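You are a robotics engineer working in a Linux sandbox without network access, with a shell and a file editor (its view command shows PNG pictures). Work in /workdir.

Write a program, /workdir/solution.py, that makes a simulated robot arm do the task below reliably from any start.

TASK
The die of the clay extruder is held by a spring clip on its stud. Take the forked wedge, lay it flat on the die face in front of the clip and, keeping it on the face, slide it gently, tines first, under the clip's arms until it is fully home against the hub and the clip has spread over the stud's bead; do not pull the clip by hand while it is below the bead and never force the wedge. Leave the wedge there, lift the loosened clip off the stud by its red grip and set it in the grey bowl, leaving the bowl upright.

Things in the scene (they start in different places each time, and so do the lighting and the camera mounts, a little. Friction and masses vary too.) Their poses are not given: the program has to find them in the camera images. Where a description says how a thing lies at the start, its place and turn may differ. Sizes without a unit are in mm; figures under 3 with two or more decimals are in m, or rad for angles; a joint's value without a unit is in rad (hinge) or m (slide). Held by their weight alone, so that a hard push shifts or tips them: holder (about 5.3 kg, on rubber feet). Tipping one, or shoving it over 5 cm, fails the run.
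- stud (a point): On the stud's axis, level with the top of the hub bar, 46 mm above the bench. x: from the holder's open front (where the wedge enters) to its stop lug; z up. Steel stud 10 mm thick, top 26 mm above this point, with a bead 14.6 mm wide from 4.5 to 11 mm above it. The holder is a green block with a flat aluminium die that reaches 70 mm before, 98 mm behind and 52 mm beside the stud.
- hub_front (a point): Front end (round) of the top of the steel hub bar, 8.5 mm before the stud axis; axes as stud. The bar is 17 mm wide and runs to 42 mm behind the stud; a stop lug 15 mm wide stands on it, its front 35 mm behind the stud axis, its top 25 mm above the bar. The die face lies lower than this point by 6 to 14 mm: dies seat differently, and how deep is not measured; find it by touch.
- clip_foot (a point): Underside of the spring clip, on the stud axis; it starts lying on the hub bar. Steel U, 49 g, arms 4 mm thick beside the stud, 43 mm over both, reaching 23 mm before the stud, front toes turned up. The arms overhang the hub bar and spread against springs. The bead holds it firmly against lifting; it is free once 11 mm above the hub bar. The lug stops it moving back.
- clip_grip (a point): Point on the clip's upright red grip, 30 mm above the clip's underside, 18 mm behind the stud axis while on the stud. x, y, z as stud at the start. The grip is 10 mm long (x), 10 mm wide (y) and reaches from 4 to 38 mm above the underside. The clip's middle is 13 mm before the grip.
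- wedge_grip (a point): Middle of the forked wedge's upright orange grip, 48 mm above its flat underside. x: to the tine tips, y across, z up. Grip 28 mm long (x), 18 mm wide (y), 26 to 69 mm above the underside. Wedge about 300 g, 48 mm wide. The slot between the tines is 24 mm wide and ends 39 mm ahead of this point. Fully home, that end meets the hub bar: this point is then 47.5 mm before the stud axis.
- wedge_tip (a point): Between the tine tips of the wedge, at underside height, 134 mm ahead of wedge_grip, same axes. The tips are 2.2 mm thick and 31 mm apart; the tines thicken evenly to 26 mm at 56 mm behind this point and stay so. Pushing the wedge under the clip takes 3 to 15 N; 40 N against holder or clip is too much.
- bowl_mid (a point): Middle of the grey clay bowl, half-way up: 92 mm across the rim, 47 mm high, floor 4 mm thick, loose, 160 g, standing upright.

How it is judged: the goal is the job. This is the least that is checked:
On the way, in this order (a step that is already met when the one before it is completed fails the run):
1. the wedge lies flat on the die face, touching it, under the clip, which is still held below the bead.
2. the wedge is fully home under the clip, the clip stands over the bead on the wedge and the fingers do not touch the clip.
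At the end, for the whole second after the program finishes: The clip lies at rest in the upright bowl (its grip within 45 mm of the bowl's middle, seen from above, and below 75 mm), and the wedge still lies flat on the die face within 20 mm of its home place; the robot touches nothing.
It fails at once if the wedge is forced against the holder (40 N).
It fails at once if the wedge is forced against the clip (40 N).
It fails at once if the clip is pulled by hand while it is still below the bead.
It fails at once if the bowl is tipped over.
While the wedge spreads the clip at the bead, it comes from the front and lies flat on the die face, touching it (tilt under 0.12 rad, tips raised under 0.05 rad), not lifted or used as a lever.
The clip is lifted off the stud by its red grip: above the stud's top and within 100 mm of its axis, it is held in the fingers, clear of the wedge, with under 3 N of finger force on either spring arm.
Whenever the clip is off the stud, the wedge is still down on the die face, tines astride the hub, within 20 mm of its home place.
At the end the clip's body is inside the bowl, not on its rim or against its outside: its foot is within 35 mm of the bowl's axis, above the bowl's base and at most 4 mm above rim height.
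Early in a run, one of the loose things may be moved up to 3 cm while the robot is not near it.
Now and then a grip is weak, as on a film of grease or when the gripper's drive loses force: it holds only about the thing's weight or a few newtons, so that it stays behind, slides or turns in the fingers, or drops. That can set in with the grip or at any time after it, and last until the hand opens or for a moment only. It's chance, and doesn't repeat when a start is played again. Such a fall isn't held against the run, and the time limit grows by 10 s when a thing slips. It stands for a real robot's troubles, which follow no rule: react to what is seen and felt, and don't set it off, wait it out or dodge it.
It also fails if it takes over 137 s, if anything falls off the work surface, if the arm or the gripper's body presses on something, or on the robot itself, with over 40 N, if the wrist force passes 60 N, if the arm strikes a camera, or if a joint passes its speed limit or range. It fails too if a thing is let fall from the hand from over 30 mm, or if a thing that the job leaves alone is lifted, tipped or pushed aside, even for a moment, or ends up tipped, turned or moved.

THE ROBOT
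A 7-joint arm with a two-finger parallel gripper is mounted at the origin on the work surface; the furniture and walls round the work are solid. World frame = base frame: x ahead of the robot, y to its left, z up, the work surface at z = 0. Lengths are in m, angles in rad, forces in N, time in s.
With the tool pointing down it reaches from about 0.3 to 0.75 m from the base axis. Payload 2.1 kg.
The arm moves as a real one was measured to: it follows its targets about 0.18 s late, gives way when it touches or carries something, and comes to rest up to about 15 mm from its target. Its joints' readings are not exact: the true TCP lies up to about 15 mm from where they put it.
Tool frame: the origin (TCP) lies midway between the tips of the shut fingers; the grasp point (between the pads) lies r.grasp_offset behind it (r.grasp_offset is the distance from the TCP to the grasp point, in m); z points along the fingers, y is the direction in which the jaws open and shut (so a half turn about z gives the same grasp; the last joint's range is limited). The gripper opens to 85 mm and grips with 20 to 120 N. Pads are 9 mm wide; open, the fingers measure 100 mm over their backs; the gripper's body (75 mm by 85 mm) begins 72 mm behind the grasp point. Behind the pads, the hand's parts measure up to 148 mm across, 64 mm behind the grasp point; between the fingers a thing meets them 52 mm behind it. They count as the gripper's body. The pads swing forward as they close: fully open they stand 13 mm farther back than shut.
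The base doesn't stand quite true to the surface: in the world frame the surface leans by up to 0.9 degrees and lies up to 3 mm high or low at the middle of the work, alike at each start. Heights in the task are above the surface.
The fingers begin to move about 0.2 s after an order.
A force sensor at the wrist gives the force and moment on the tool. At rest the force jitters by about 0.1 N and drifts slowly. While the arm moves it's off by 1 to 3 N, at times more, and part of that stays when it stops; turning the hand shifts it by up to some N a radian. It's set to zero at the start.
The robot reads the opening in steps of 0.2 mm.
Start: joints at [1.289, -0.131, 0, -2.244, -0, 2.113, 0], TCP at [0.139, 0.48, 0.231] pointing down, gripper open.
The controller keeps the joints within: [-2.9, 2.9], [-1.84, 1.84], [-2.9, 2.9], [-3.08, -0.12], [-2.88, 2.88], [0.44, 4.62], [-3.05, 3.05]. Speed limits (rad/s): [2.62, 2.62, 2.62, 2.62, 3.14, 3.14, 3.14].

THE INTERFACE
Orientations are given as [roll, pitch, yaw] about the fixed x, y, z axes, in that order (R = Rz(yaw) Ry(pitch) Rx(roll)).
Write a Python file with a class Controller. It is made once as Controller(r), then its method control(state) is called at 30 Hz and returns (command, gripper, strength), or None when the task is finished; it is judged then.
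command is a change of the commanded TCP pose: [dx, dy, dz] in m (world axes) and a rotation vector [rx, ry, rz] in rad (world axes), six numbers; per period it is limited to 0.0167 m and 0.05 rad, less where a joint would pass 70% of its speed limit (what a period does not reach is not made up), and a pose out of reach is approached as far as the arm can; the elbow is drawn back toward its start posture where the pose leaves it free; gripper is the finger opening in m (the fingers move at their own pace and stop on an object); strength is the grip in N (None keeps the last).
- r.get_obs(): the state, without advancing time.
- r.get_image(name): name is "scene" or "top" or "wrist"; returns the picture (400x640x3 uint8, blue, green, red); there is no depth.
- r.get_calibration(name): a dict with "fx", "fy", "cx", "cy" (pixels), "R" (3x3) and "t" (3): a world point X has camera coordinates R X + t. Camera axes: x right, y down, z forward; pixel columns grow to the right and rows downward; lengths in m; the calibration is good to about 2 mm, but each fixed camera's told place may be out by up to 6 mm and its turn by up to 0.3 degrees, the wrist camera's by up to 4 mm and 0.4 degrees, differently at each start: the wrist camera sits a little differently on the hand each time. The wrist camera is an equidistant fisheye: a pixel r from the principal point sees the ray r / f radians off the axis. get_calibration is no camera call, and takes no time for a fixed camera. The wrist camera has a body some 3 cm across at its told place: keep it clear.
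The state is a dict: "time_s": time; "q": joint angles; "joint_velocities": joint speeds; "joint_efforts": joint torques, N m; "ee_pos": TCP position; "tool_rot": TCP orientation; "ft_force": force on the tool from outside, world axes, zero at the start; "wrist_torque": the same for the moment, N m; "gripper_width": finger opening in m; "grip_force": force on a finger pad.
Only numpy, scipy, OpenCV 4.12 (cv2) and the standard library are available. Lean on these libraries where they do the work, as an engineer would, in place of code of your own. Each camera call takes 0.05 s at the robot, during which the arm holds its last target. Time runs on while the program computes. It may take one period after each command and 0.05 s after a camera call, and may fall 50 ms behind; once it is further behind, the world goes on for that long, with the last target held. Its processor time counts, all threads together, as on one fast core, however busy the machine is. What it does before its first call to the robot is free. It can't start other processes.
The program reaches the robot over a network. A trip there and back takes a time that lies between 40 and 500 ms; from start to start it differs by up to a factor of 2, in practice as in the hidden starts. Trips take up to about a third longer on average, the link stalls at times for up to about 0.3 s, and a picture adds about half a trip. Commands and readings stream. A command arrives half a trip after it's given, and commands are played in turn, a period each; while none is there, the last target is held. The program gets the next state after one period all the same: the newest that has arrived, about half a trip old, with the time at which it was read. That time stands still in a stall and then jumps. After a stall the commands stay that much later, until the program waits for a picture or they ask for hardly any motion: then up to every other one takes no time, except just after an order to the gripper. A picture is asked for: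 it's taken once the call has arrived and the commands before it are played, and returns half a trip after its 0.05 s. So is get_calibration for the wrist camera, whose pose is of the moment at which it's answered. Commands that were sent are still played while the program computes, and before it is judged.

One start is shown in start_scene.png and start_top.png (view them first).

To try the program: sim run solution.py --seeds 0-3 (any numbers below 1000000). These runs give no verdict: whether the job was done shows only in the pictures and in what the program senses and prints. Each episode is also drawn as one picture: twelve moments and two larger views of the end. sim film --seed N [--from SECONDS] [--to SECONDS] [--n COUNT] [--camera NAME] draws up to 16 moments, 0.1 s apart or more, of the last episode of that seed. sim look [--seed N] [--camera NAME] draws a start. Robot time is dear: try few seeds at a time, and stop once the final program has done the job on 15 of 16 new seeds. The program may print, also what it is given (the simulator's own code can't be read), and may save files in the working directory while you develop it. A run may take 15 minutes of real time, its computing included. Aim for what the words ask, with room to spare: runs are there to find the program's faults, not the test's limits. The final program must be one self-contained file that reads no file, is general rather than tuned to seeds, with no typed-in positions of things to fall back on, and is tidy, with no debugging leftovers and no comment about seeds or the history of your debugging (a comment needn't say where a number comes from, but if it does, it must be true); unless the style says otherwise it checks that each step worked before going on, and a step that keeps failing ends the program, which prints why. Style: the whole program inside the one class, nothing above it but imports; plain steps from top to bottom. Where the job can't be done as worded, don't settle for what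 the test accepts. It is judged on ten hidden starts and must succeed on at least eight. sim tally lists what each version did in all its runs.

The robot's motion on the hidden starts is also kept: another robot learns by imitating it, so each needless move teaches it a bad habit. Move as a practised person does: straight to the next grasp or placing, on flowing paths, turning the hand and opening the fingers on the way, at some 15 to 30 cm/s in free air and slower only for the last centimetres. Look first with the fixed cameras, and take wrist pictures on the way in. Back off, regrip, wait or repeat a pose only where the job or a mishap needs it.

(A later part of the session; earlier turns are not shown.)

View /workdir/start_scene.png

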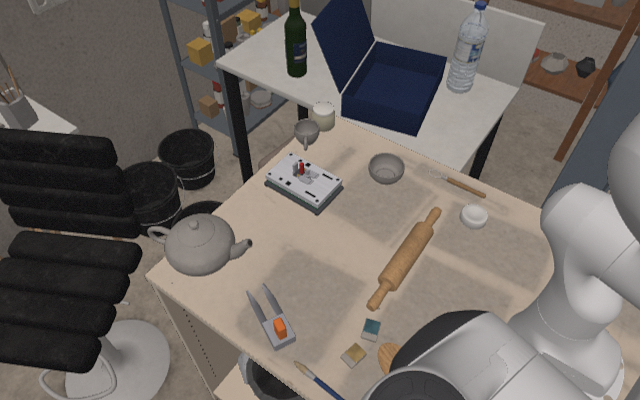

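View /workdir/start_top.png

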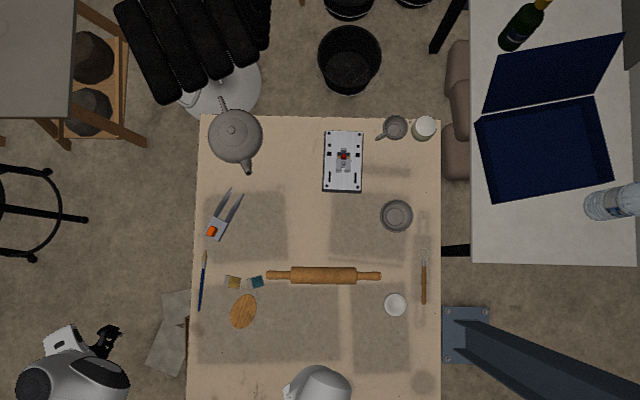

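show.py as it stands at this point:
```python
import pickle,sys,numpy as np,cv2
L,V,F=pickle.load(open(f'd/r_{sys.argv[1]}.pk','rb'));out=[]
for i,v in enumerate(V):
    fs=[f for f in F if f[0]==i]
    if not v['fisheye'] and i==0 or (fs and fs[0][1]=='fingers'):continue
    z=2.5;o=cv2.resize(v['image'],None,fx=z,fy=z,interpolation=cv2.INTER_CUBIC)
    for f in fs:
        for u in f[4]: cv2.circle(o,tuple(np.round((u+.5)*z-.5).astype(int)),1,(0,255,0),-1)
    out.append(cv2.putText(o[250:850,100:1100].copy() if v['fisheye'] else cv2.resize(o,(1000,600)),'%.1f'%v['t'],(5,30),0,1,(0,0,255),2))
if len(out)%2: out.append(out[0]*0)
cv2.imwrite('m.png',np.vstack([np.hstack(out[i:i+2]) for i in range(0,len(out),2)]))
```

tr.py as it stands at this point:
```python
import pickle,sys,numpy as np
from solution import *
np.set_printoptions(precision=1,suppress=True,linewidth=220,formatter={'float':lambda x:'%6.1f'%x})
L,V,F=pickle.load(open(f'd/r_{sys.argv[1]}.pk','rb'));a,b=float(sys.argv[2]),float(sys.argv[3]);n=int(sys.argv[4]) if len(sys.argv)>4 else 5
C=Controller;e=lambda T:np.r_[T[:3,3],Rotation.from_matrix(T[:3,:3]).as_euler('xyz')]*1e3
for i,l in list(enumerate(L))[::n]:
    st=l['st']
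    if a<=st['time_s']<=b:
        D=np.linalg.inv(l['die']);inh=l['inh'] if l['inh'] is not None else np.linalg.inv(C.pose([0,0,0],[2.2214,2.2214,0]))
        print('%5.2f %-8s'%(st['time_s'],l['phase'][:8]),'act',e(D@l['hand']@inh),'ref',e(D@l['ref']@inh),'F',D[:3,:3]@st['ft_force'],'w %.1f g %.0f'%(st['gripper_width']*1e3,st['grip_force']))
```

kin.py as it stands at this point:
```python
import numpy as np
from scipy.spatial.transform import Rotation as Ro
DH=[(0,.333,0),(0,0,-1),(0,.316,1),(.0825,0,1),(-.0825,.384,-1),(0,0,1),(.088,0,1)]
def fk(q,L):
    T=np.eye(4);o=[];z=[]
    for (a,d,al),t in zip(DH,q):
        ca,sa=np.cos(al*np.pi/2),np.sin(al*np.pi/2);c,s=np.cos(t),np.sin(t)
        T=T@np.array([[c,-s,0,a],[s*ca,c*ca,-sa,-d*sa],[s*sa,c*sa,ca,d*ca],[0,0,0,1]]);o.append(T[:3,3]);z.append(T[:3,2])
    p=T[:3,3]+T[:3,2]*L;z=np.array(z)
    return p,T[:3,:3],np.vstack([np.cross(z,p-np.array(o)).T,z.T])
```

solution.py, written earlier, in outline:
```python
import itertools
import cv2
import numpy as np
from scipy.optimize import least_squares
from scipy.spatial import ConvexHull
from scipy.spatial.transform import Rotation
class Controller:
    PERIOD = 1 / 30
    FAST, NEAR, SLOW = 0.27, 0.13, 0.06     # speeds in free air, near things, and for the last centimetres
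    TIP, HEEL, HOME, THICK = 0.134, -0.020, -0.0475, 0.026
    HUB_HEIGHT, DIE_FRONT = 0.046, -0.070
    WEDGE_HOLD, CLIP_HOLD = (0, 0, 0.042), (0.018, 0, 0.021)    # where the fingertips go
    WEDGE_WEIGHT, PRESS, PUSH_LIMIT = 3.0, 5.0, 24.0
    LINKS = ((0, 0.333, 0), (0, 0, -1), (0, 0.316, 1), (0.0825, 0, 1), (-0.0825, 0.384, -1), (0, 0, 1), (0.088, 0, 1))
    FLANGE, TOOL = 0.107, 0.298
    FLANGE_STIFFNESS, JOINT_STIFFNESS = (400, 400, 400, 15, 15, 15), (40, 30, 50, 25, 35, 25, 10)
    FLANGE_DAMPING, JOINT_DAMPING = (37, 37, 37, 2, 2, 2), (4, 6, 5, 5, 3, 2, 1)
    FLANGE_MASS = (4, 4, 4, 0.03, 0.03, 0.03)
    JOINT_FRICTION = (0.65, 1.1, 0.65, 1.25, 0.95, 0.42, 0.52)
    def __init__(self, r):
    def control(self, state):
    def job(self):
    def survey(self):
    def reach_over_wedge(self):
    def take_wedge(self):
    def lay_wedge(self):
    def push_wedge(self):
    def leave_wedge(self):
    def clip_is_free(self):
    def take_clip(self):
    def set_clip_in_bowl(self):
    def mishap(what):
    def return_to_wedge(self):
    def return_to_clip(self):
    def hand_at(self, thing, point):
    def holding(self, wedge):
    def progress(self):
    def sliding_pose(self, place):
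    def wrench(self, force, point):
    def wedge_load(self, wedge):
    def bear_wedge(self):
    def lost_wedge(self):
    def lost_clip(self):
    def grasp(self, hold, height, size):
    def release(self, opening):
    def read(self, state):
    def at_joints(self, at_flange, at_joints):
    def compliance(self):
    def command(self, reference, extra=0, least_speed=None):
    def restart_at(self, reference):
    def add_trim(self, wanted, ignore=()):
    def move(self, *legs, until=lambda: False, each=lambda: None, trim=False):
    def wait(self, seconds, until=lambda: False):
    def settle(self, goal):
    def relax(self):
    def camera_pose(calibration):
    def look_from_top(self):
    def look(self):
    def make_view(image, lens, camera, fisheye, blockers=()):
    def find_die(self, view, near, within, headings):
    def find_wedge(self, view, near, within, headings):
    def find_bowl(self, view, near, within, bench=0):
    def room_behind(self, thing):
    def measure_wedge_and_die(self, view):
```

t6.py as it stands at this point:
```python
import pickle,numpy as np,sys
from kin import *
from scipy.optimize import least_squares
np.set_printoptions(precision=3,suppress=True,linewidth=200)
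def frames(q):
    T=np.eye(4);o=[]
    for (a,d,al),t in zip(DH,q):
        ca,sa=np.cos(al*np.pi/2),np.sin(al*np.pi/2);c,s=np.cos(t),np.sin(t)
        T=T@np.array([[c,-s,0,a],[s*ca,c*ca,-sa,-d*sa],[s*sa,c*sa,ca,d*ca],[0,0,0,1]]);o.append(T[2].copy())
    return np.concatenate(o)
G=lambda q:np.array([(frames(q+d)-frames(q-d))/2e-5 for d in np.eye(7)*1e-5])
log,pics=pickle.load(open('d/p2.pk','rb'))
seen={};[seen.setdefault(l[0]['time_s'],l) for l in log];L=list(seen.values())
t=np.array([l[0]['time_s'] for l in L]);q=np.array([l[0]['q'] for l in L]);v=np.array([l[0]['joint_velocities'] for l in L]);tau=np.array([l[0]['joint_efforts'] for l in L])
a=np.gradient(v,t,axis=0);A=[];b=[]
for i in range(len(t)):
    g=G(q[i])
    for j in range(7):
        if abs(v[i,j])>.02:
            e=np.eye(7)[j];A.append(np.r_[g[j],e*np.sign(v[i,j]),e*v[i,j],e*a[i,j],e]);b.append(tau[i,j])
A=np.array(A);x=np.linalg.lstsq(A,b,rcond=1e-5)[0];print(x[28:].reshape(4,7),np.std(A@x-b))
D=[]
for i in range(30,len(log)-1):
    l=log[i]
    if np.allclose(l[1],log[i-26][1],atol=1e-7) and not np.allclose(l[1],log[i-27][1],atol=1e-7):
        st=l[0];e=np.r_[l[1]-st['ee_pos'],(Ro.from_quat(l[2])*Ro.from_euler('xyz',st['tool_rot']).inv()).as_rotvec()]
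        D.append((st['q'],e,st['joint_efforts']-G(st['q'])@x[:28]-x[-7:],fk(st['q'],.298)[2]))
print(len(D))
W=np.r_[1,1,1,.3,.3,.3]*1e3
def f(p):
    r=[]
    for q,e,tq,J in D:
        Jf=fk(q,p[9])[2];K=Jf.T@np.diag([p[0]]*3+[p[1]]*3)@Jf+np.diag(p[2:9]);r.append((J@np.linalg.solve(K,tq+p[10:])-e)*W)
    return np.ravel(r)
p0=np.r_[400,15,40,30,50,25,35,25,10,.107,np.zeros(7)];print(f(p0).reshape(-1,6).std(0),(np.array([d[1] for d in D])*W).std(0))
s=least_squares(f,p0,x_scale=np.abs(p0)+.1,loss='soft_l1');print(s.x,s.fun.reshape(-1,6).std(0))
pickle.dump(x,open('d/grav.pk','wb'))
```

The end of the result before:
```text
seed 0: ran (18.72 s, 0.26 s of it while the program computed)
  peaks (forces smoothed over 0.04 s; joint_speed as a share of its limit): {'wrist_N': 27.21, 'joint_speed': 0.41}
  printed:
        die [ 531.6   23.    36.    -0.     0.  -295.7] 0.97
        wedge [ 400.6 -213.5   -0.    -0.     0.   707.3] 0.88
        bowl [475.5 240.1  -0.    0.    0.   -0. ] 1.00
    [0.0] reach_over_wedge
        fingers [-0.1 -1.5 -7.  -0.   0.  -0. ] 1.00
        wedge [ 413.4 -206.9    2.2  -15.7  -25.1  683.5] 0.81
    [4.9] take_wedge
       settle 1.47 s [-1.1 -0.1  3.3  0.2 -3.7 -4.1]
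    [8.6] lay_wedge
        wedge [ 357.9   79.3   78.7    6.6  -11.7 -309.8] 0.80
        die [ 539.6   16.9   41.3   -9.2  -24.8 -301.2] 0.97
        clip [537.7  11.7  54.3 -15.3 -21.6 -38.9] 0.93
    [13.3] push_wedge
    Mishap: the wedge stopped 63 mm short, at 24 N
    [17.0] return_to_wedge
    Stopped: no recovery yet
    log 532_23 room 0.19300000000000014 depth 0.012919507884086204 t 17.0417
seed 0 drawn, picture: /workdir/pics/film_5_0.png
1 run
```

```bash
cd /workdir; python3 show.py 532_23; python3 tr.py 532_23 4 18 4
```

View /workdir/m.png

View /workdir/pics/film_5_0.png

```text
 4.02 reach_ov act [-115.1 -159.9   96.6    2.4  -28.1  850.6] ref [ -59.2 -259.3   76.9    0.0    0.0  995.2] F [  -1.1    0.6    0.5] w 54.9 g 0
 4.16 reach_ov act [ -93.9 -192.5   90.2   -8.3  -15.8  898.0] ref [ -56.4 -264.3   76.0    0.0    0.0 1002.6] F [   0.2   -1.3   -0.3] w 54.9 g 0
 4.29 reach_ov act [ -76.7 -222.4   83.6   -8.5  -10.0  939.6] ref [ -56.3 -264.4   76.0    0.0    0.0 1002.9] F [  -0.6   -0.1   -0.1] w 54.9 g 0
 5.08 take_wed act [ -52.0 -266.3   73.6   -7.4   13.7 1001.1] ref [ -51.9 -264.9   73.1   -6.8   12.8 1003.2] F [  -0.4   -0.4   -0.1] w 54.9 g 0
 5.22 take_wed act [ -52.0 -266.6   73.7   -7.6   13.7 1000.6] ref [ -51.2 -263.3   69.1   -8.4    6.4  999.1] F [  -0.5   -0.4    0.1] w 54.9 g 0
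 5.35 take_wed act [ -52.0 -266.4   73.8   -7.8   13.8 1000.9] ref [ -49.8 -259.4   59.0  -12.0   -9.1  989.3] F [  -0.5   -0.1    0.1] w 54.9 g 0
 5.49 take_wed act [ -51.9 -266.3   73.8   -7.8   13.8 1001.3] ref [ -48.5 -256.1   46.7  -14.9  -21.7  981.3] F [  -0.4   -0.6    0.1] w 54.9 g 0
 5.62 take_wed act [ -51.6 -264.0   73.3   -6.6   11.9  999.5] ref [ -47.9 -255.2   35.8  -15.6  -25.0  979.2] F [  -0.7   -0.3    0.5] w 54.9 g 0
 5.75 take_wed act [ -50.6 -259.1   67.8   -5.3    0.6  992.4] ref [ -47.6 -255.1   25.4  -15.7  -25.1  979.2] F [  -0.2   -0.6    0.9] w 54.9 g 0
 5.89 take_wed act [ -48.8 -252.7   54.3   -6.8  -19.4  980.4] ref [ -47.4 -254.9   15.7  -15.7  -25.1  979.2] F [  -0.4   -0.8    0.7] w 54.9 g 0
 6.02 take_wed act [ -47.6 -250.4   40.5   -9.1  -26.0  974.5] ref [ -47.2 -254.9    9.8  -15.7  -25.1  979.2] F [  -0.7    0.1    0.0] w 54.9 g 0
 6.13 take_wed act [ -47.2 -250.9   29.2   -9.8  -22.4  974.2] ref [ -47.2 -254.9    8.3  -15.7  -25.1  979.2] F [  -0.7   -0.5   -0.1] w 54.9 g 0
 6.28 settle   act [ -47.4 -251.8   17.0   -9.7  -18.4  975.2] ref [ -47.2 -254.9    8.2  -15.7  -25.1  979.2] F [  -1.0   -0.4   -0.1] w 54.9 g 0
 6.42 settle   act [ -47.2 -252.2    7.6  -11.2  -17.4  976.0] ref [ -47.2 -254.9    8.2  -15.7  -25.1  979.2] F [  -0.9   -0.5   -0.6] w 54.9 g 0
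 6.57 settle   act [ -46.8 -252.0    2.5  -13.2  -15.5  977.8] ref [ -47.2 -254.9    8.2  -15.7  -25.1  979.2] F [  -0.6   -0.4   -0.6] w 54.9 g 0
 6.68 settle   act [ -46.9 -252.2    1.7  -12.2  -17.1  976.2] ref [ -47.2 -254.9    8.2  -15.7  -25.1  979.2] F [  -0.2   -0.0   -0.0] w 54.9 g 0
 6.83 settle   act [ -47.4 -253.3    1.3  -10.3  -18.9  972.1] ref [ -47.2 -254.9    8.2  -15.7  -25.1  979.2] F [  -0.4   -0.2   -0.0] w 54.9 g 0
 6.96 settle   act [ -47.5 -253.5    1.2   -9.3  -20.5  972.4] ref [ -47.5 -253.5    1.3   -9.3  -20.5  972.4] F [  -0.7   -0.2   -0.0] w 54.9 g 0
 7.08 settle   act [ -47.3 -253.3    1.4   -9.0  -21.8  975.0] ref [ -47.4 -253.6    2.0  -10.0  -21.0  973.1] F [  -0.4   -0.1   -0.1] w 54.9 g 0
 7.22 settle   act [ -47.2 -253.2    1.6   -8.7  -22.9  978.1] ref [ -47.3 -254.2    4.8  -12.5  -22.9  975.9] F [  -0.6   -0.1    0.0] w 54.9 g 0
 7.32 settle   act [ -47.2 -253.1    1.7   -8.4  -23.5  980.0] ref [ -47.2 -254.7    7.5  -15.0  -24.6  978.5] F [  -0.5   -0.2   -0.0] w 54.9 g 0
 7.49 settle   act [ -47.4 -253.1    1.5   -7.4  -24.1  982.9] ref [ -47.2 -254.9    8.2  -15.6  -25.1  979.2] F [  -0.5   -0.1   -0.1] w 54.9 g 0
 7.62 settle   act [ -47.0 -253.8    2.4   -9.8  -22.0  983.6] ref [ -47.2 -254.9    8.2  -15.7  -25.1  979.2] F [  -0.5   -0.1   -0.4] w 54.9 g 0
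 7.75 take_wed act [ -46.1 -254.7    6.0  -14.3  -22.5  983.2] ref [ -47.2 -254.9    8.2  -15.7  -25.1  979.2] F [  -0.6   -0.1   -0.2] w 54.9 g 0
 7.89 take_wed act [ -46.0 -255.1   10.0  -16.9  -25.5  986.0] ref [ -47.2 -254.9    8.2  -15.7  -25.1  979.2] F [  -0.5   -0.0    0.2] w 54.9 g 0
 8.01 take_wed act [ -45.6 -255.1   11.0  -17.7  -28.0  985.8] ref [ -47.2 -254.9    8.2  -15.7  -25.1  979.2] F [  -0.6   -0.5   -0.1] w 54.9 g 0
 8.16 take_wed act [ -45.6 -254.1   10.7  -16.4  -29.4  986.8] ref [ -47.2 -254.9    8.2  -15.7  -25.1  979.2] F [  -0.7   -0.2   -0.3] w 54.9 g 0
 8.27 take_wed act [ -45.6 -253.5   10.5  -15.5  -30.3  987.2] ref [ -47.2 -254.9    8.2  -15.7  -25.1  979.2] F [  -0.5   -0.1    0.2] w 54.9 g 0
 8.43 take_wed act [ -45.7 -253.2   10.3  -14.5  -31.6  986.9] ref [ -47.2 -254.9    8.2  -15.7  -25.1  979.2] F [  -0.5   -0.4   -0.2] w 36.7 g 0
 8.56 lay_wedg act [ -44.5 -252.0  -33.6  -15.7  -25.1  979.2] ref [ -44.5 -252.0  -33.6  -15.7  -25.1  979.2] F [   0.5   -0.5   -2.2] w 25.4 g 80
 8.67 lay_wedg act [ -44.9 -251.9  -34.2  -14.3  -25.3  978.7] ref [ -44.6 -252.1  -31.8  -15.7  -25.1  979.2] F [  -0.8   -0.7    2.8] w 25.4 g 81
 8.82 lay_wedg act [ -44.9 -251.8  -34.2  -14.0  -25.9  979.0] ref [ -45.1 -252.9  -22.7  -15.7  -25.1  979.2] F [  -1.1   -0.4    3.6] w 25.4 g 81
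 8.95 lay_wedg act [ -44.9 -251.8  -34.2  -13.8  -26.3  979.8] ref [ -46.0 -253.4   -2.4  -15.6  -25.1  977.4] F [  -1.2   -0.4    3.8] w 25.4 g 81
 9.09 lay_wedg act [ -44.7 -251.7  -33.9  -14.0  -27.3  980.2] ref [ -49.5 -247.8   20.0  -15.0  -24.7  954.1] F [  -0.8   -0.5   -3.1] w 25.4 g 80
 9.22 lay_wedg act [ -44.0 -251.7  -31.4  -16.5  -27.3  981.0] ref [ -58.8 -230.9   30.7  -13.3  -23.6  888.8] F [  -0.5   -0.7   -3.9] w 25.4 g 80
 9.35 lay_wedg act [ -43.8 -251.6  -20.4  -17.8  -28.5  981.2] ref [ -71.5 -207.5   32.2  -11.0  -21.9  798.6] F [   0.0   -0.3   -4.5] w 25.4 g 80
 9.45 lay_wedg act [ -44.6 -250.3   -4.1  -17.2  -31.8  979.6] ref [ -84.5 -183.3   32.7   -8.9  -19.9  705.6] F [  -0.0   -0.7   -3.4] w 25.4 g 80
 9.62 lay_wedg act [ -50.2 -239.6   30.0   -8.4  -37.2  942.1] ref [ -97.6 -159.2   33.1   -7.0  -17.7  612.7] F [   1.3   -1.6   -0.9] w 25.4 g 80
 9.76 lay_wedg act [ -60.1 -215.8   44.4   -4.3  -40.3  859.8] ref [-110.7 -135.0   33.6   -5.2  -15.3  519.7] F [   1.0   -0.9   -1.0] w 25.4 g 80
 9.87 lay_wedg act [ -72.9 -193.5   43.4    1.0  -33.5  783.7] ref [-123.8 -110.9   34.1   -3.7  -12.8  426.8] F [  -0.7   -0.1   -2.8] w 25.4 g 80
10.03 lay_wedg act [ -91.7 -165.4   38.9    2.1  -18.6  673.2] ref [-136.9  -86.8   34.5   -2.4  -10.2  333.9] F [  -0.8    1.0   -4.2] w 25.4 g 80
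10.16 lay_wedg act [-105.2 -144.7   37.6   -5.1   -8.9  582.5] ref [-150.0  -62.6   35.0   -1.4   -7.4  241.0] F [  -0.9    0.4   -3.7] w 25.4 g 80
10.26 lay_wedg act [-114.2 -129.4   37.7  -14.3   -5.6  515.5] ref [-163.1  -38.5   35.5   -0.7   -4.6  148.1] F [  -1.2   -0.3   -3.4] w 25.4 g 80
10.42 lay_wedg act [-128.0  -99.7   38.5  -12.7  -12.0  400.7] ref [-175.1  -16.4   35.9   -0.2   -2.0   63.2] F [  -0.4    0.0   -2.4] w 25.4 g 80
10.56 lay_wedg act [-141.3  -71.0   39.2   -1.2  -16.7  297.4] ref [-182.2   -3.3   36.2   -0.0   -0.4   12.6] F [   0.3   -0.0   -2.7] w 25.4 g 80
10.68 lay_wedg act [-154.6  -48.0   39.8    3.4  -11.5  209.2] ref [-184.0   -0.1   36.3    0.0   -0.0    0.3] F [   0.5   -0.1   -1.7] w 25.4 g 80
10.78 lay_wedg act [-164.6  -30.4   40.4    4.2   -8.4  139.5] ref [-184.0   -0.0   36.3    0.0   -0.0   -0.0] F [  -0.6   -1.0   -2.7] w 25.4 g 80
11.60 lay_wedg act [-190.8    4.9   42.3   15.9   13.2   -9.6] ref [-190.7    5.2   42.0   15.4   13.1   -8.4] F [  -0.2    0.1   -2.9] w 25.4 g 80
11.73 lay_wedg act [-190.9    5.1   42.3   15.9   13.2   -9.1] ref [-187.2    4.5   38.9   13.3   12.4   -7.3] F [   0.1    0.2   -2.9] w 25.4 g 80
11.88 lay_wedg act [-190.9    5.1   42.3   15.9   13.3   -8.9] ref [-178.1    2.6   30.8    8.0   10.6   -4.4] F [  -0.1    0.1   -2.9] w 25.4 g 80
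12.00 lay_wedg act [-190.9    5.1   42.3   16.3   13.3   -9.2] ref [-168.8    0.7   20.6    2.5    8.8   -1.4] F [  -0.1    0.3   -2.9] w 25.4 g 80
12.13 lay_wedg act [-188.7    3.1   42.5   11.9   10.1   -4.4] ref [-165.1   -0.0   12.1    0.2    8.1   -0.1] F [  -0.6   -0.0   -2.8] w 25.4 g 80
12.25 lay_wedg act [-182.4    1.7   40.7    6.8    3.8    5.7] ref [-164.9   -0.1    6.5    0.0    8.0   -0.0] F [  -0.8    0.4   -2.1] w 25.4 g 80
12.40 lay_wedg act [-172.1    1.3   31.8    1.3    2.4   15.0] ref [-164.9   -0.0    3.2    0.0    8.0   -0.0] F [  -0.7    0.2   -2.8] w 25.4 g 80
12.53 lay_wedg act [-165.3    1.3   21.2   -3.5    5.8   14.2] ref [-165.0    0.0    0.6    0.0    8.0   -0.0] F [   0.0    0.6   -2.8] w 25.4 g 80
12.67 lay_wedg act [-162.8    0.2    9.4   -7.4    8.7    7.2] ref [-165.1    0.0   -2.1    0.0    8.0   -0.0] F [  -0.3   -0.3   -3.4] w 25.4 g 80
12.80 lay_wedg act [-162.0   -0.7    3.5   -7.5    9.3    1.6] ref [-165.1    0.1   -4.8    0.0    8.0   -0.0] F [  -0.2    0.3   -3.2] w 25.4 g 80
12.93 lay_wedg act [-161.3   -1.7    1.7   -6.7    7.5   -0.8] ref [-165.2    0.1   -7.4    0.0    8.0   -0.0] F [  -0.1   -0.1   -2.8] w 25.4 g 80
13.07 lay_wedg act [-161.1   -2.1    0.7   -6.7    4.7   -1.3] ref [-165.3    0.1  -10.1    0.0    8.0   -0.0] F [   0.2    0.2   -2.7] w 25.4 g 80
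13.20 lay_wedg act [-160.5   -1.7   -0.3   -6.0    0.9   -1.6] ref [-165.3    0.1  -12.8    0.0    8.0   -0.0] F [  -0.3    0.0   -1.1] w 25.4 g 80
13.33 push_wed act [-159.2   -1.1   -0.7   -4.6   -3.8   -1.8] ref [-159.1   -0.0    1.1   -0.0    8.0   -0.0] F [  -0.7   -0.2   -0.2] w 25.4 g 80
13.44 push_wed act [-158.0   -0.6   -1.3   -3.4   -7.7   -1.9] ref [-157.2    0.0    1.1   -0.0    8.0   -0.0] F [  -1.1    0.0    0.9] w 25.4 g 80
13.60 push_wed act [-156.1    0.1   -2.2   -1.7  -13.2   -2.1] ref [-153.2    0.0    1.1   -0.0    8.0   -0.0] F [  -1.1   -0.4    2.7] w 25.4 g 80
13.72 push_wed act [-154.8    0.5   -2.6   -0.5  -17.0   -2.2] ref [-147.9   -0.0    1.1   -0.0    8.0   -0.0] F [  -1.3   -0.3    3.8] w 25.4 g 80
13.86 push_wed act [-154.2    0.6   -2.5    1.0  -16.7   -4.0] ref [-142.6   -0.0    1.1   -0.0    8.0   -0.0] F [  -0.3    0.7    1.1] w 25.4 g 80
14.00 push_wed act [-154.3   -1.3   -0.7   -2.5   -1.5   -7.5] ref [-138.3   -0.0    1.1   -0.0    8.0   -0.0] F [  -0.7    0.7    0.2] w 25.4 g 80
14.12 push_wed act [-151.9   -2.4    0.5   -3.1    7.9   -7.1] ref [-135.9    0.0    1.1   -0.0    8.0   -0.0] F [  -0.6   -0.0    0.3] w 25.4 g 80
14.25 push_wed act [-146.9   -2.7    1.0   -1.8   13.6   -6.7] ref [-130.9    0.0    1.1   -0.0    8.0   -0.0] F [  -0.7   -0.1    0.7] w 25.4 g 80
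14.39 push_wed act [-140.9   -2.7    1.2   -1.2   16.9   -5.7] ref [-124.9    0.0    1.1   -0.0    8.0   -0.0] F [  -0.7   -0.2    1.1] w 25.4 g 80
14.53 push_wed act [-135.2   -2.4    1.4   -0.9   19.4   -4.2] ref [-119.2   -0.0    1.1   -0.0    8.0   -0.0] F [  -0.6    0.2    1.2] w 25.4 g 80
14.66 push_wed act [-130.5   -2.1    1.4   -0.5   20.5   -3.2] ref [-114.5   -0.0    1.1   -0.0    8.0   -0.0] F [  -1.1   -0.0    0.7] w 25.4 g 80
14.79 push_wed act [-125.8   -2.0    1.5   -0.6   22.1   -1.6] ref [-109.8    0.0    1.1   -0.0    8.0   -0.0] F [  -1.7   -0.0    1.5] w 25.4 g 80
14.91 push_wed act [-122.7   -2.0    1.5   -1.7   24.9   -0.5] ref [-106.7   -0.0    1.1   -0.0    8.0   -0.0] F [  -4.3   -0.8    3.3] w 25.4 g 80
15.07 push_wed act [-120.9   -2.4    2.2   -4.4   30.5    1.2] ref [-104.9    0.0    1.1   -0.0    8.0   -0.0] F [  -7.0   -0.8    5.0] w 25.4 g 80
15.18 push_wed act [-120.1   -2.6    2.7   -6.4   34.3    2.5] ref [-104.1   -0.0    1.1   -0.0    8.0   -0.0] F [  -8.5   -0.9    5.5] w 25.4 g 80
15.32 push_wed act [-118.9   -2.8    3.0   -7.9   37.2    3.5] ref [-102.9   -0.0    1.1   -0.0    8.0   -0.0] F [ -10.3   -1.5    6.3] w 25.4 g 80
15.46 push_wed act [-117.9   -2.8    3.2   -8.4   37.7    4.0] ref [-101.9   -0.0    1.1   -0.0    8.0   -0.0] F [ -11.8   -1.4    6.2] w 25.4 g 80
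15.60 push_wed act [-117.5   -3.0    3.3   -8.7   37.1    4.8] ref [-101.5    0.0    1.1   -0.0    8.0   -0.0] F [ -12.4   -1.7    4.9] w 25.4 g 79
15.73 push_wed act [-116.9   -3.1    3.5   -9.1   36.3    5.6] ref [-100.9   -0.0    1.1   -0.0    8.0   -0.0] F [ -12.7   -1.0    3.6] w 25.4 g 80
15.85 push_wed act [-116.1   -3.2    3.4   -8.9   35.0    6.1] ref [-100.1   -0.0    1.1   -0.0    8.0   -0.0] F [ -14.5   -1.2    3.8] w 25.4 g 80
16.00 push_wed act [-114.8   -3.2    3.1   -8.0   32.0    6.2] ref [ -98.8    0.0    1.1   -0.0    8.0   -0.0] F [ -16.4   -1.5    4.1] w 25.4 g 80
16.10 push_wed act [-114.1   -3.2    2.9   -7.4   30.3    6.1] ref [ -98.1   -0.0    1.1   -0.0    8.0   -0.0] F [ -17.0   -1.7    3.9] w 25.4 g 80
16.25 push_wed act [-112.9   -3.2    2.8   -7.0   29.3    5.5] ref [-102.9    0.0    1.1   -0.0    8.0   -0.0] F [ -20.0   -2.3    5.4] w 25.4 g 80
16.39 push_wed act [-112.2   -3.1    2.8   -6.7   29.2    5.1] ref [-102.2   -0.0    1.1   -0.0    8.0   -0.0] F [ -22.2   -2.5    5.9] w 25.4 g 80
16.52 push_wed act [-111.1   -3.1    2.8   -6.0   27.8    4.4] ref [-101.1    0.0    1.1   -0.0    8.0   -0.0] F [ -23.5   -2.4    5.9] w 25.4 g 80
16.65 push_wed act [-110.6   -2.9    2.7   -5.5   27.0    4.3] ref [-100.6    0.0    1.1   -0.0    8.0   -0.0] F [ -25.2   -2.9    6.2] w 25.4 g 80
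16.78 relax    act [-110.3   -2.7    2.8   -4.8   25.9    4.4] ref [-110.6   -2.8    2.7   -5.3   26.8    4.3] F [ -26.5   -3.5    5.3] w 25.4 g 80
16.91 relax    act [-108.5   -2.2    2.6   -2.7   21.3    3.9] ref [-110.6   -2.8    2.7   -5.3   26.8    4.3] F [ -23.8   -3.0    2.0] w 25.4 g 80
```

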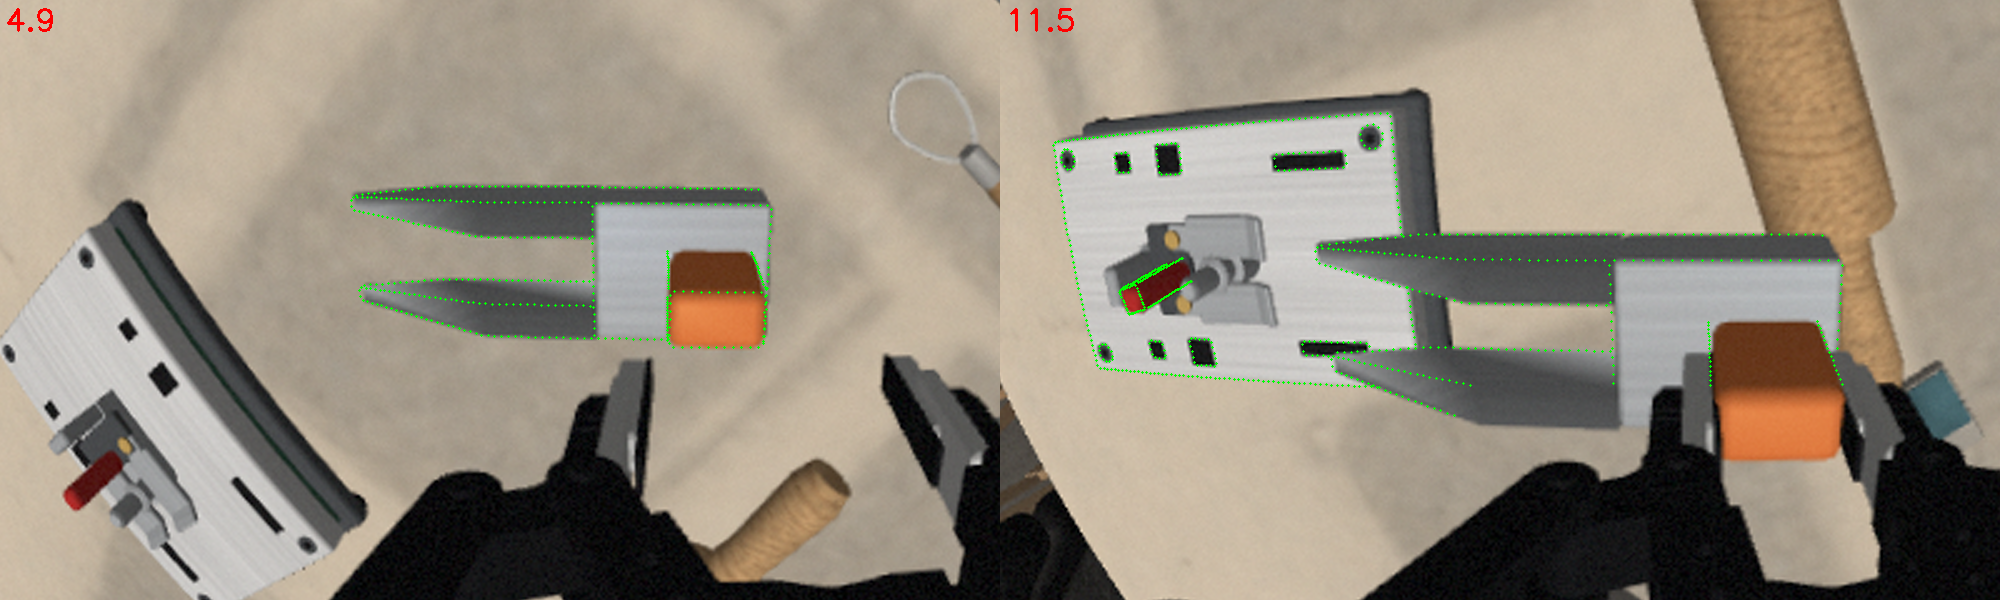

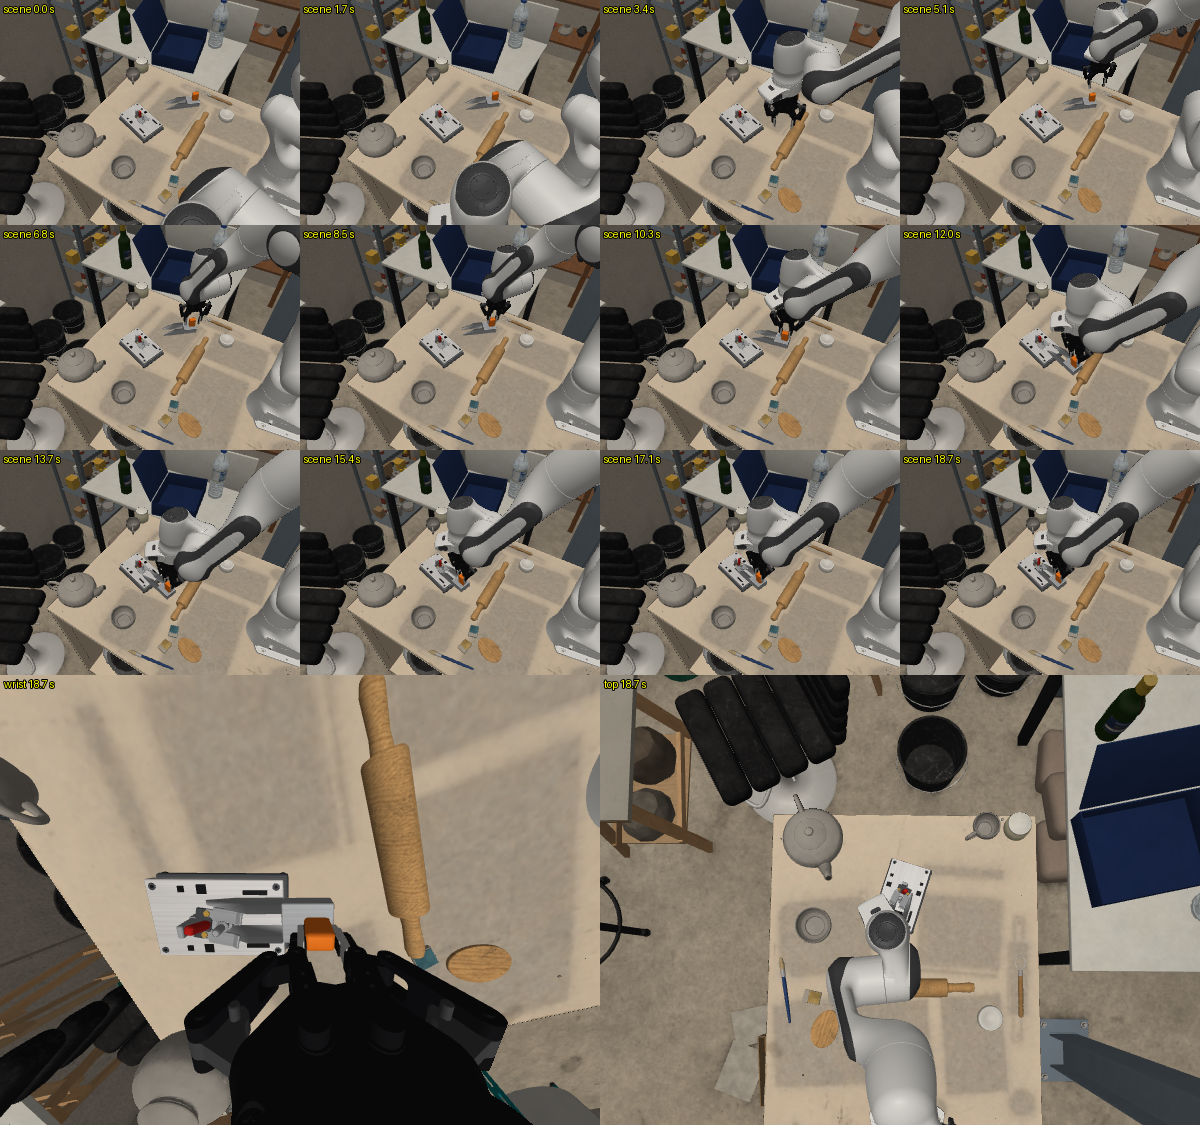

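```bash
cd /workdir; sim film --seed 0 --from 14 --to 17.2 --n 4 --camera wrist; python3 - <<'E'
import cv2,glob,os
f=max(glob.glob('pics/*'),key=os.path.getmtime);im=cv2.imread(f);print(im.shape)
im=cv2.imread('pics/film_5_0.png')
cv2.imwrite('m.png',cv2.resize(im[850:990,130:370],None,fx=6,fy=6,interpolation=cv2.INTER_CUBIC))
cv2.imwrite('m2.png',cv2.imread(f))
E
```

View /workdir/m.png

View /workdir/m2.png

```text
picture: /workdir/pics/part_0_0.png
(900, 1200, 3)
```

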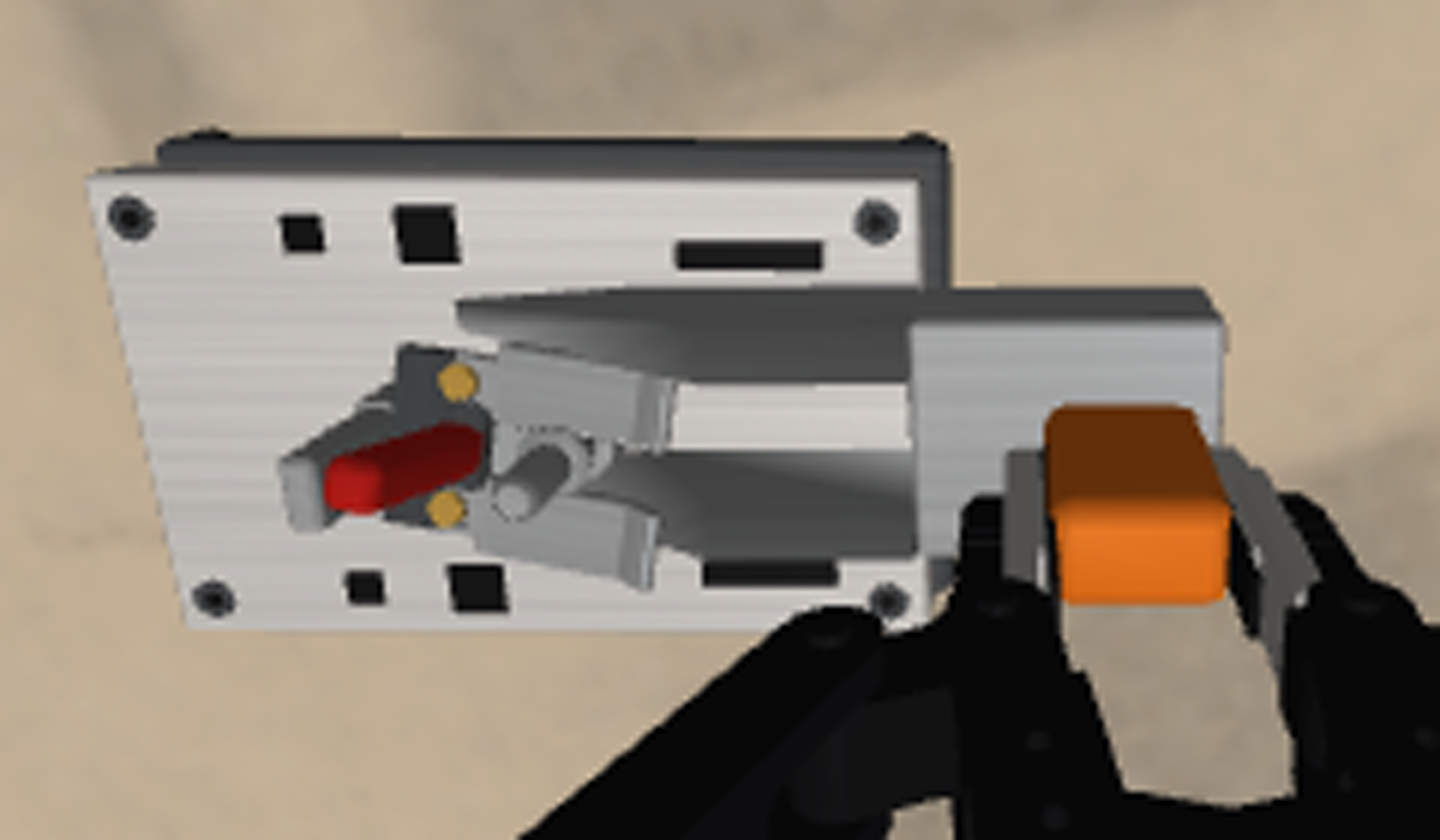

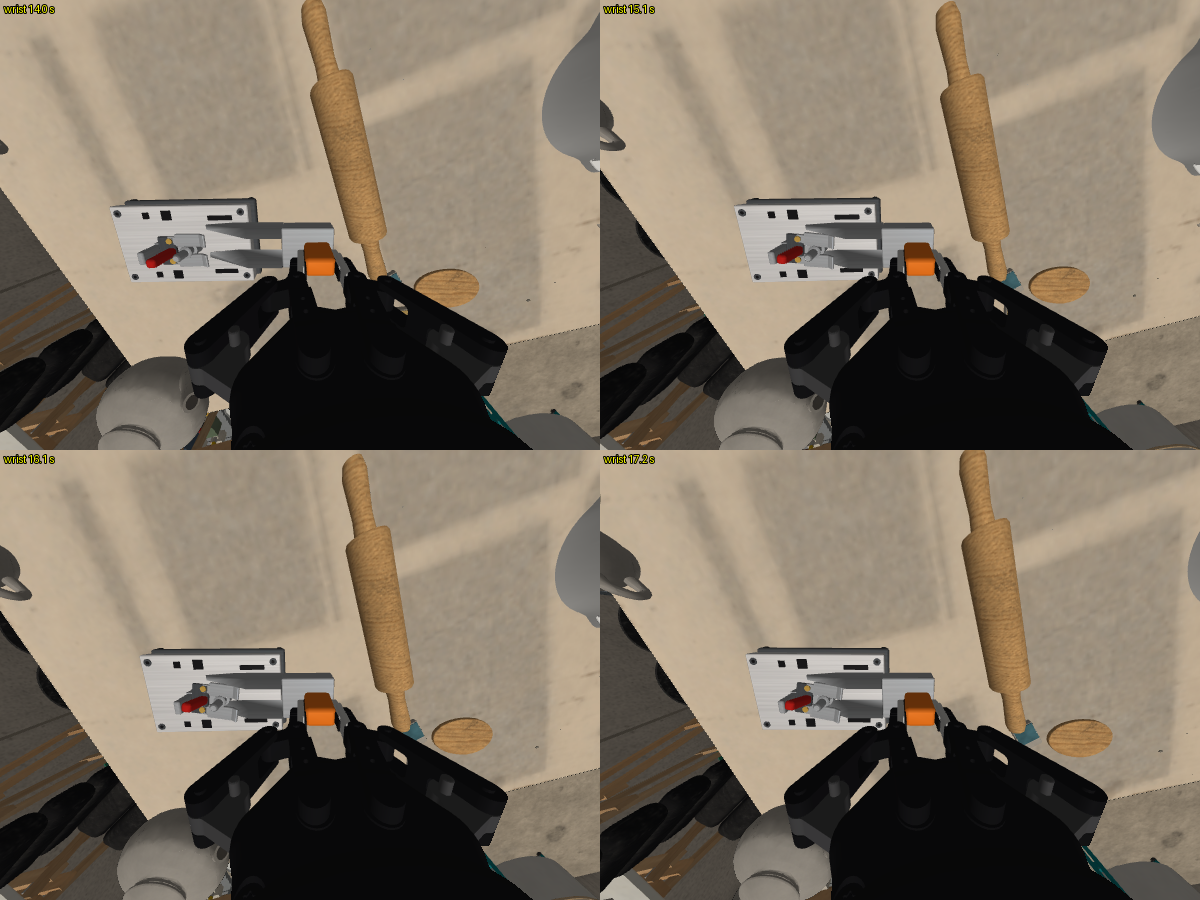

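```bash
cd /workdir; cat > t11.py <<'E'
import pickle,numpy as np
from kin import *
from solution import Controller as C
from scipy.optimize import least_squares
np.set_printoptions(precision=2,suppress=True,linewidth=220)
exec(open('t6.py').read().split("log,pics")[0].split("np.set_printoptions(precision=3,suppress=True,linewidth=200)")[1])
def load(f):
    if 'r_' in f:
        L=pickle.load(open(f,'rb'))[0];return [(l['st'],l['cmd']) for l in L if l['st']['gripper_width']>.04]
    return [(l[0],C.pose(l[1],Ro.from_quat(l[2]).as_rotvec())) for l in pickle.load(open(f,'rb'))[0]]
A=[];b=[];meta=[]
for f in('d/p1.pk','d/p2.pk','d/r_532_23.pk'):
    L=load(f);seen={};[seen.setdefault(l[0]['time_s'],l) for l in L];L=list(seen.values())
    t,q,v,tau=[np.array([l[0][k] for l in L]) for k in('time_s','q','joint_velocities','joint_efforts')];a=np.gradient(v,t,axis=0)
    for i in range(1,len(t)-1):
        if t[i+1]-t[i-1]>.12: continue
        g=G(q[i]);Jf=fk(q[i],.107)[2];Je=fk(q[i],0)[2]
        for j in range(7):
            if abs(v[i,j])>.01:
                e=np.eye(7)[j];A.append(np.r_[g[j],e*np.sign(v[i,j]),e*a[i,j],(Jf[:3].T@Jf[:3]@a[i])[j],(Jf[3:].T@Jf[3:]@a[i])[j]]);b.append(tau[i,j]);meta.append((j,v[i,j],len(f)+('2' in f[:4])))
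A=np.array(A);b=np.array(b);meta=np.array(meta);x=np.linalg.lstsq(A,b,rcond=1e-4)[0];print(x[28:35],x[35:42],x[42:],np.std(A@x-b))
r=b-A@x+A[:,28:35]@x[28:35]
E=[-1,-.3,-.12,-.06,-.03,-.01,.01,.03,.06,.12,.3,1];print(E)
for j in range(7):
    print(j+1,np.array([np.mean(r[m]) if (m:=(meta[:,0]==j)&(meta[:,1]>lo)&(meta[:,1]<hi)).any() else np.nan for lo,hi in zip(E,E[1:])]))
L=load('d/r_532_23.pk')
for i,(st,cmd) in enumerate(L):
    if 5.3<st['time_s']<7 and i%2:
        q=st['q'];Jf=fk(q,.107)[2];J=fk(q,.298)[2];K=Jf.T@np.diag(C.FLANGE_STIFFNESS)@Jf+np.diag(C.JOINT_STIFFNESS);D=Jf.T@np.diag(C.FLANGE_DAMPING)@Jf+np.diag(C.JOINT_DAMPING)
        tq=st['joint_efforts']-G(q)@x[:28]
        print('%.2f'%st['time_s'],cmd[:3,3]*1e3,st['ee_pos']*1e3,(st['ee_pos']+(J@np.linalg.solve(K,tq+D@st['joint_velocities']))[:3])*1e3,tq,st['joint_velocities'])
E
python3 t11.py
```

```text
[0.73 1.15 0.61 1.22 0.98 0.45 0.52] [0.08 0.86 0.16 0.05 0.11 0.14 0.03] [3.99 0.  ] 0.14302358980959765
[-1, -0.3, -0.12, -0.06, -0.03, -0.01, 0.01, 0.03, 0.06, 0.12, 0.3, 1]
1 [-0.43 -0.72 -0.78 -0.75 -0.78   nan  0.74  0.67  0.78   nan   nan]
2 [-1.1  -1.18 -1.17 -1.15 -1.14   nan  1.14  1.15  1.15  1.16  1.14]
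3 [-0.39 -0.39 -0.57 -0.57 -0.6    nan  0.71  0.74  0.67  0.56  0.38]
4 [-1.24 -1.22 -1.24 -1.21 -1.2    nan  1.24  1.24  1.23  1.2   1.18]
5 [  nan -0.96 -0.99 -1.   -0.99   nan  0.98  0.97  0.98  0.97  0.94]
6 [  nan -0.46 -0.45 -0.44 -0.44   nan  0.45  0.45  0.44  0.45  0.47]
7 [-0.53 -0.53 -0.53 -0.53 -0.53   nan  0.53  0.53  0.53  0.52  0.5 ]
5.32 [ 408.11 -207.97   81.43] [ 404.19 -216.71  109.74] [ 401.37 -214.68  110.22] [-0.99 -0.37  0.49 -0.51  0.27 -0.29 -0.08] [-0.   -0.    0.01  0.    0.   -0.   -0.  ]
5.39 [ 410.09 -206.84   74.3 ] [ 404.23 -216.68  109.77] [ 401.44 -214.78  110.15] [-1.06 -0.35  0.51 -0.51  0.29 -0.27 -0.04] [-0. -0.  0.  0. -0. -0.  0.]
5.46 [ 411.65 -206.61   68.47] [ 404.24 -216.62  109.76] [ 402.31 -215.26  109.29] [-0.99 -0.    0.74 -0.43  0.35 -0.21 -0.05] [-0.01 -0.    0.02 -0.   -0.   -0.    0.  ]
5.52 [ 412.38 -206.92   63.51] [ 404.42 -216.44  109.87] [ 405.44 -215.36  105.19] [-0.76  1.16  0.91 -0.77  0.99  0.19 -0.16] [-0.07  0.    0.09 -0.    0.    0.    0.  ]
5.59 [ 412.44 -207.23   58.58] [ 404.9  -215.3   109.71] [ 405.97 -213.81   99.27] [-0.73  1.99  0.84 -1.66  1.13  0.54 -0.57] [-0.13  0.04  0.17 -0.    0.12  0.02 -0.  ]
5.66 [ 412.32 -207.37   53.5 ] [ 405.76 -213.47  108.43] [ 406.49 -211.97   93.64] [-0.82  2.38  0.67 -2.02  1.12  0.53 -0.58] [-0.16  0.1   0.21 -0.04  0.23  0.12 -0.08]
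5.72 [ 412.25 -207.38   48.28] [ 407.05 -211.06  105.37] [ 407.89 -209.52   86.42] [-0.85  2.57  0.61 -2.12  1.18  0.55 -0.57] [-0.18  0.17  0.24 -0.08  0.37  0.25 -0.15]
5.78 [ 412.33 -207.44   43.27] [ 408.49 -208.67  101.15] [ 409.7  -207.56   80.09] [-0.85  2.47  0.62 -1.9   1.16  0.51 -0.59] [-0.19  0.24  0.25 -0.11  0.48  0.34 -0.22]
5.85 [ 412.61 -207.54   39.26] [ 410.26 -205.91   94.82] [ 411.64 -206.33   73.25] [-0.97  2.06  0.56 -1.47  1.03  0.49 -0.53] [-0.2   0.31  0.28 -0.11  0.56  0.4  -0.29]
5.92 [ 413.39 -206.82   36.96] [ 411.97 -203.61   86.6 ] [ 412.86 -206.48   66.97] [-1.14  1.33  0.39 -0.95  0.82  0.42 -0.51] [-0.22  0.35  0.3  -0.08  0.55  0.39 -0.31]
5.99 [ 414.2  -206.21   36.53] [ 412.91 -202.69   79.19] [ 413.25 -207.12   62.03] [-1.26  0.74  0.25 -0.71  0.76  0.45 -0.51] [-0.23  0.35  0.3  -0.04  0.46  0.32 -0.29]
6.05 [ 414.87 -207.02   37.65] [ 413.3  -202.66   73.1 ] [ 413.06 -207.44   57.41] [-1.27  0.5   0.24 -0.75  0.8   0.48 -0.5 ] [-0.25  0.34  0.31 -0.01  0.38  0.26 -0.26]
6.10 [ 415.37 -208.17   39.16] [ 413.35 -202.97   68.23] [ 412.69 -207.4    53.34] [-1.22  0.48  0.31 -0.78  0.85  0.45 -0.51] [-0.26  0.31  0.31 -0.    0.32  0.23 -0.23]
6.19 [ 414.53 -208.06   41.2 ] [ 413.04 -203.62   60.16] [ 412.63 -207.38   46.93] [-1.15  0.49  0.4  -0.67  0.94  0.48 -0.53] [-0.26  0.26  0.3  -0.    0.27  0.19 -0.2 ]
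6.25 [ 412.88 -207.32   43.43] [ 412.87 -203.92   55.51] [ 412.88 -207.48   42.33] [-1.07  0.69  0.45 -0.72  0.95  0.52 -0.5 ] [-0.26  0.24  0.3  -0.    0.26  0.19 -0.19]
6.32 [ 412.36 -207.1    44.03] [ 412.8  -204.2    50.57] [ 413.1  -207.62   38.22] [-1.03  0.69  0.48 -0.68  0.92  0.51 -0.53] [-0.27  0.22  0.3   0.    0.24  0.18 -0.18]
6.39 [ 412.23 -207.04   44.18] [ 412.89 -204.47   45.57] [ 413.62 -206.73   35.62] [-0.91  0.38  0.56 -0.52  0.84  0.47 -0.53] [-0.25  0.18  0.29  0.    0.18  0.17 -0.13]
6.46 [ 412.2  -207.03   44.22] [ 413.09 -204.49   41.92] [ 414.39 -206.18   35.1 ] [-0.97  0.05  0.46 -0.25  0.8   0.48 -0.48] [-0.23  0.13  0.27 -0.    0.1   0.13 -0.07]
6.53 [ 412.19 -207.03   44.23] [ 413.28 -204.43   39.4 ] [ 414.99 -207.04   36.2 ] [-1.23 -0.2   0.17  0.13  0.85  0.49 -0.52] [-0.21  0.07  0.23 -0.    0.01  0.08 -0.  ]
6.60 [ 412.18 -207.03   44.23] [ 413.45 -204.36   38.15] [ 415.7  -208.35   37.75] [-1.34 -0.06  0.1   0.44  0.48  0.51 -0.46] [-0.2   0.    0.2   0.    0.    0.02  0.  ]
6.64 [ 412.18 -207.03   44.23] [ 413.44 -204.4    37.95] [ 414.8  -208.19   38.71] [-1.25 -0.36  0.23  0.58  0.12  0.39 -0.34] [-0.19  0.    0.17 -0.   -0.    0.01  0.  ]
6.72 [ 412.18 -207.03   44.23] [ 413.01 -204.82   37.6 ] [ 412.88 -207.22   41.14] [-1.02 -1.09  0.49  0.6  -0.64  0.21 -0.07] [-0.16  0.    0.13 -0.   -0.   -0.   -0.  ]
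6.78 [ 412.18 -207.03   44.23] [ 412.59 -205.28   37.36] [ 412.39 -206.7    42.05] [-0.88 -1.36  0.69  0.59 -0.98  0.17  0.02] [-0.17 -0.    0.14 -0.    0.    0.    0.  ]
6.86 [ 412.18 -207.03   44.23] [ 412.34 -205.57   37.21] [ 412.59 -207.06   42.06] [-0.85 -1.31  0.67  0.64 -1.09  0.18  0.06] [-0.17 -0.01  0.15  0.   -0.01 -0.   -0.  ]
6.92 [ 412.18 -207.03   44.23] [ 412.31 -205.62   37.2 ] [ 412.61 -206.87   42.08] [-0.92 -1.25  0.64  0.61 -1.04  0.16  0.15] [-0.17 -0.01  0.16  0.   -0.03 -0.   -0.  ]
6.99 [ 411.39 -206.19   42.89] [ 412.35 -205.63   37.27] [ 412.45 -206.84   42.01] [-0.94 -1.2   0.58  0.56 -1.02  0.14  0.2 ] [-0.17 -0.01  0.16 -0.   -0.03 -0.   -0.  ]
```

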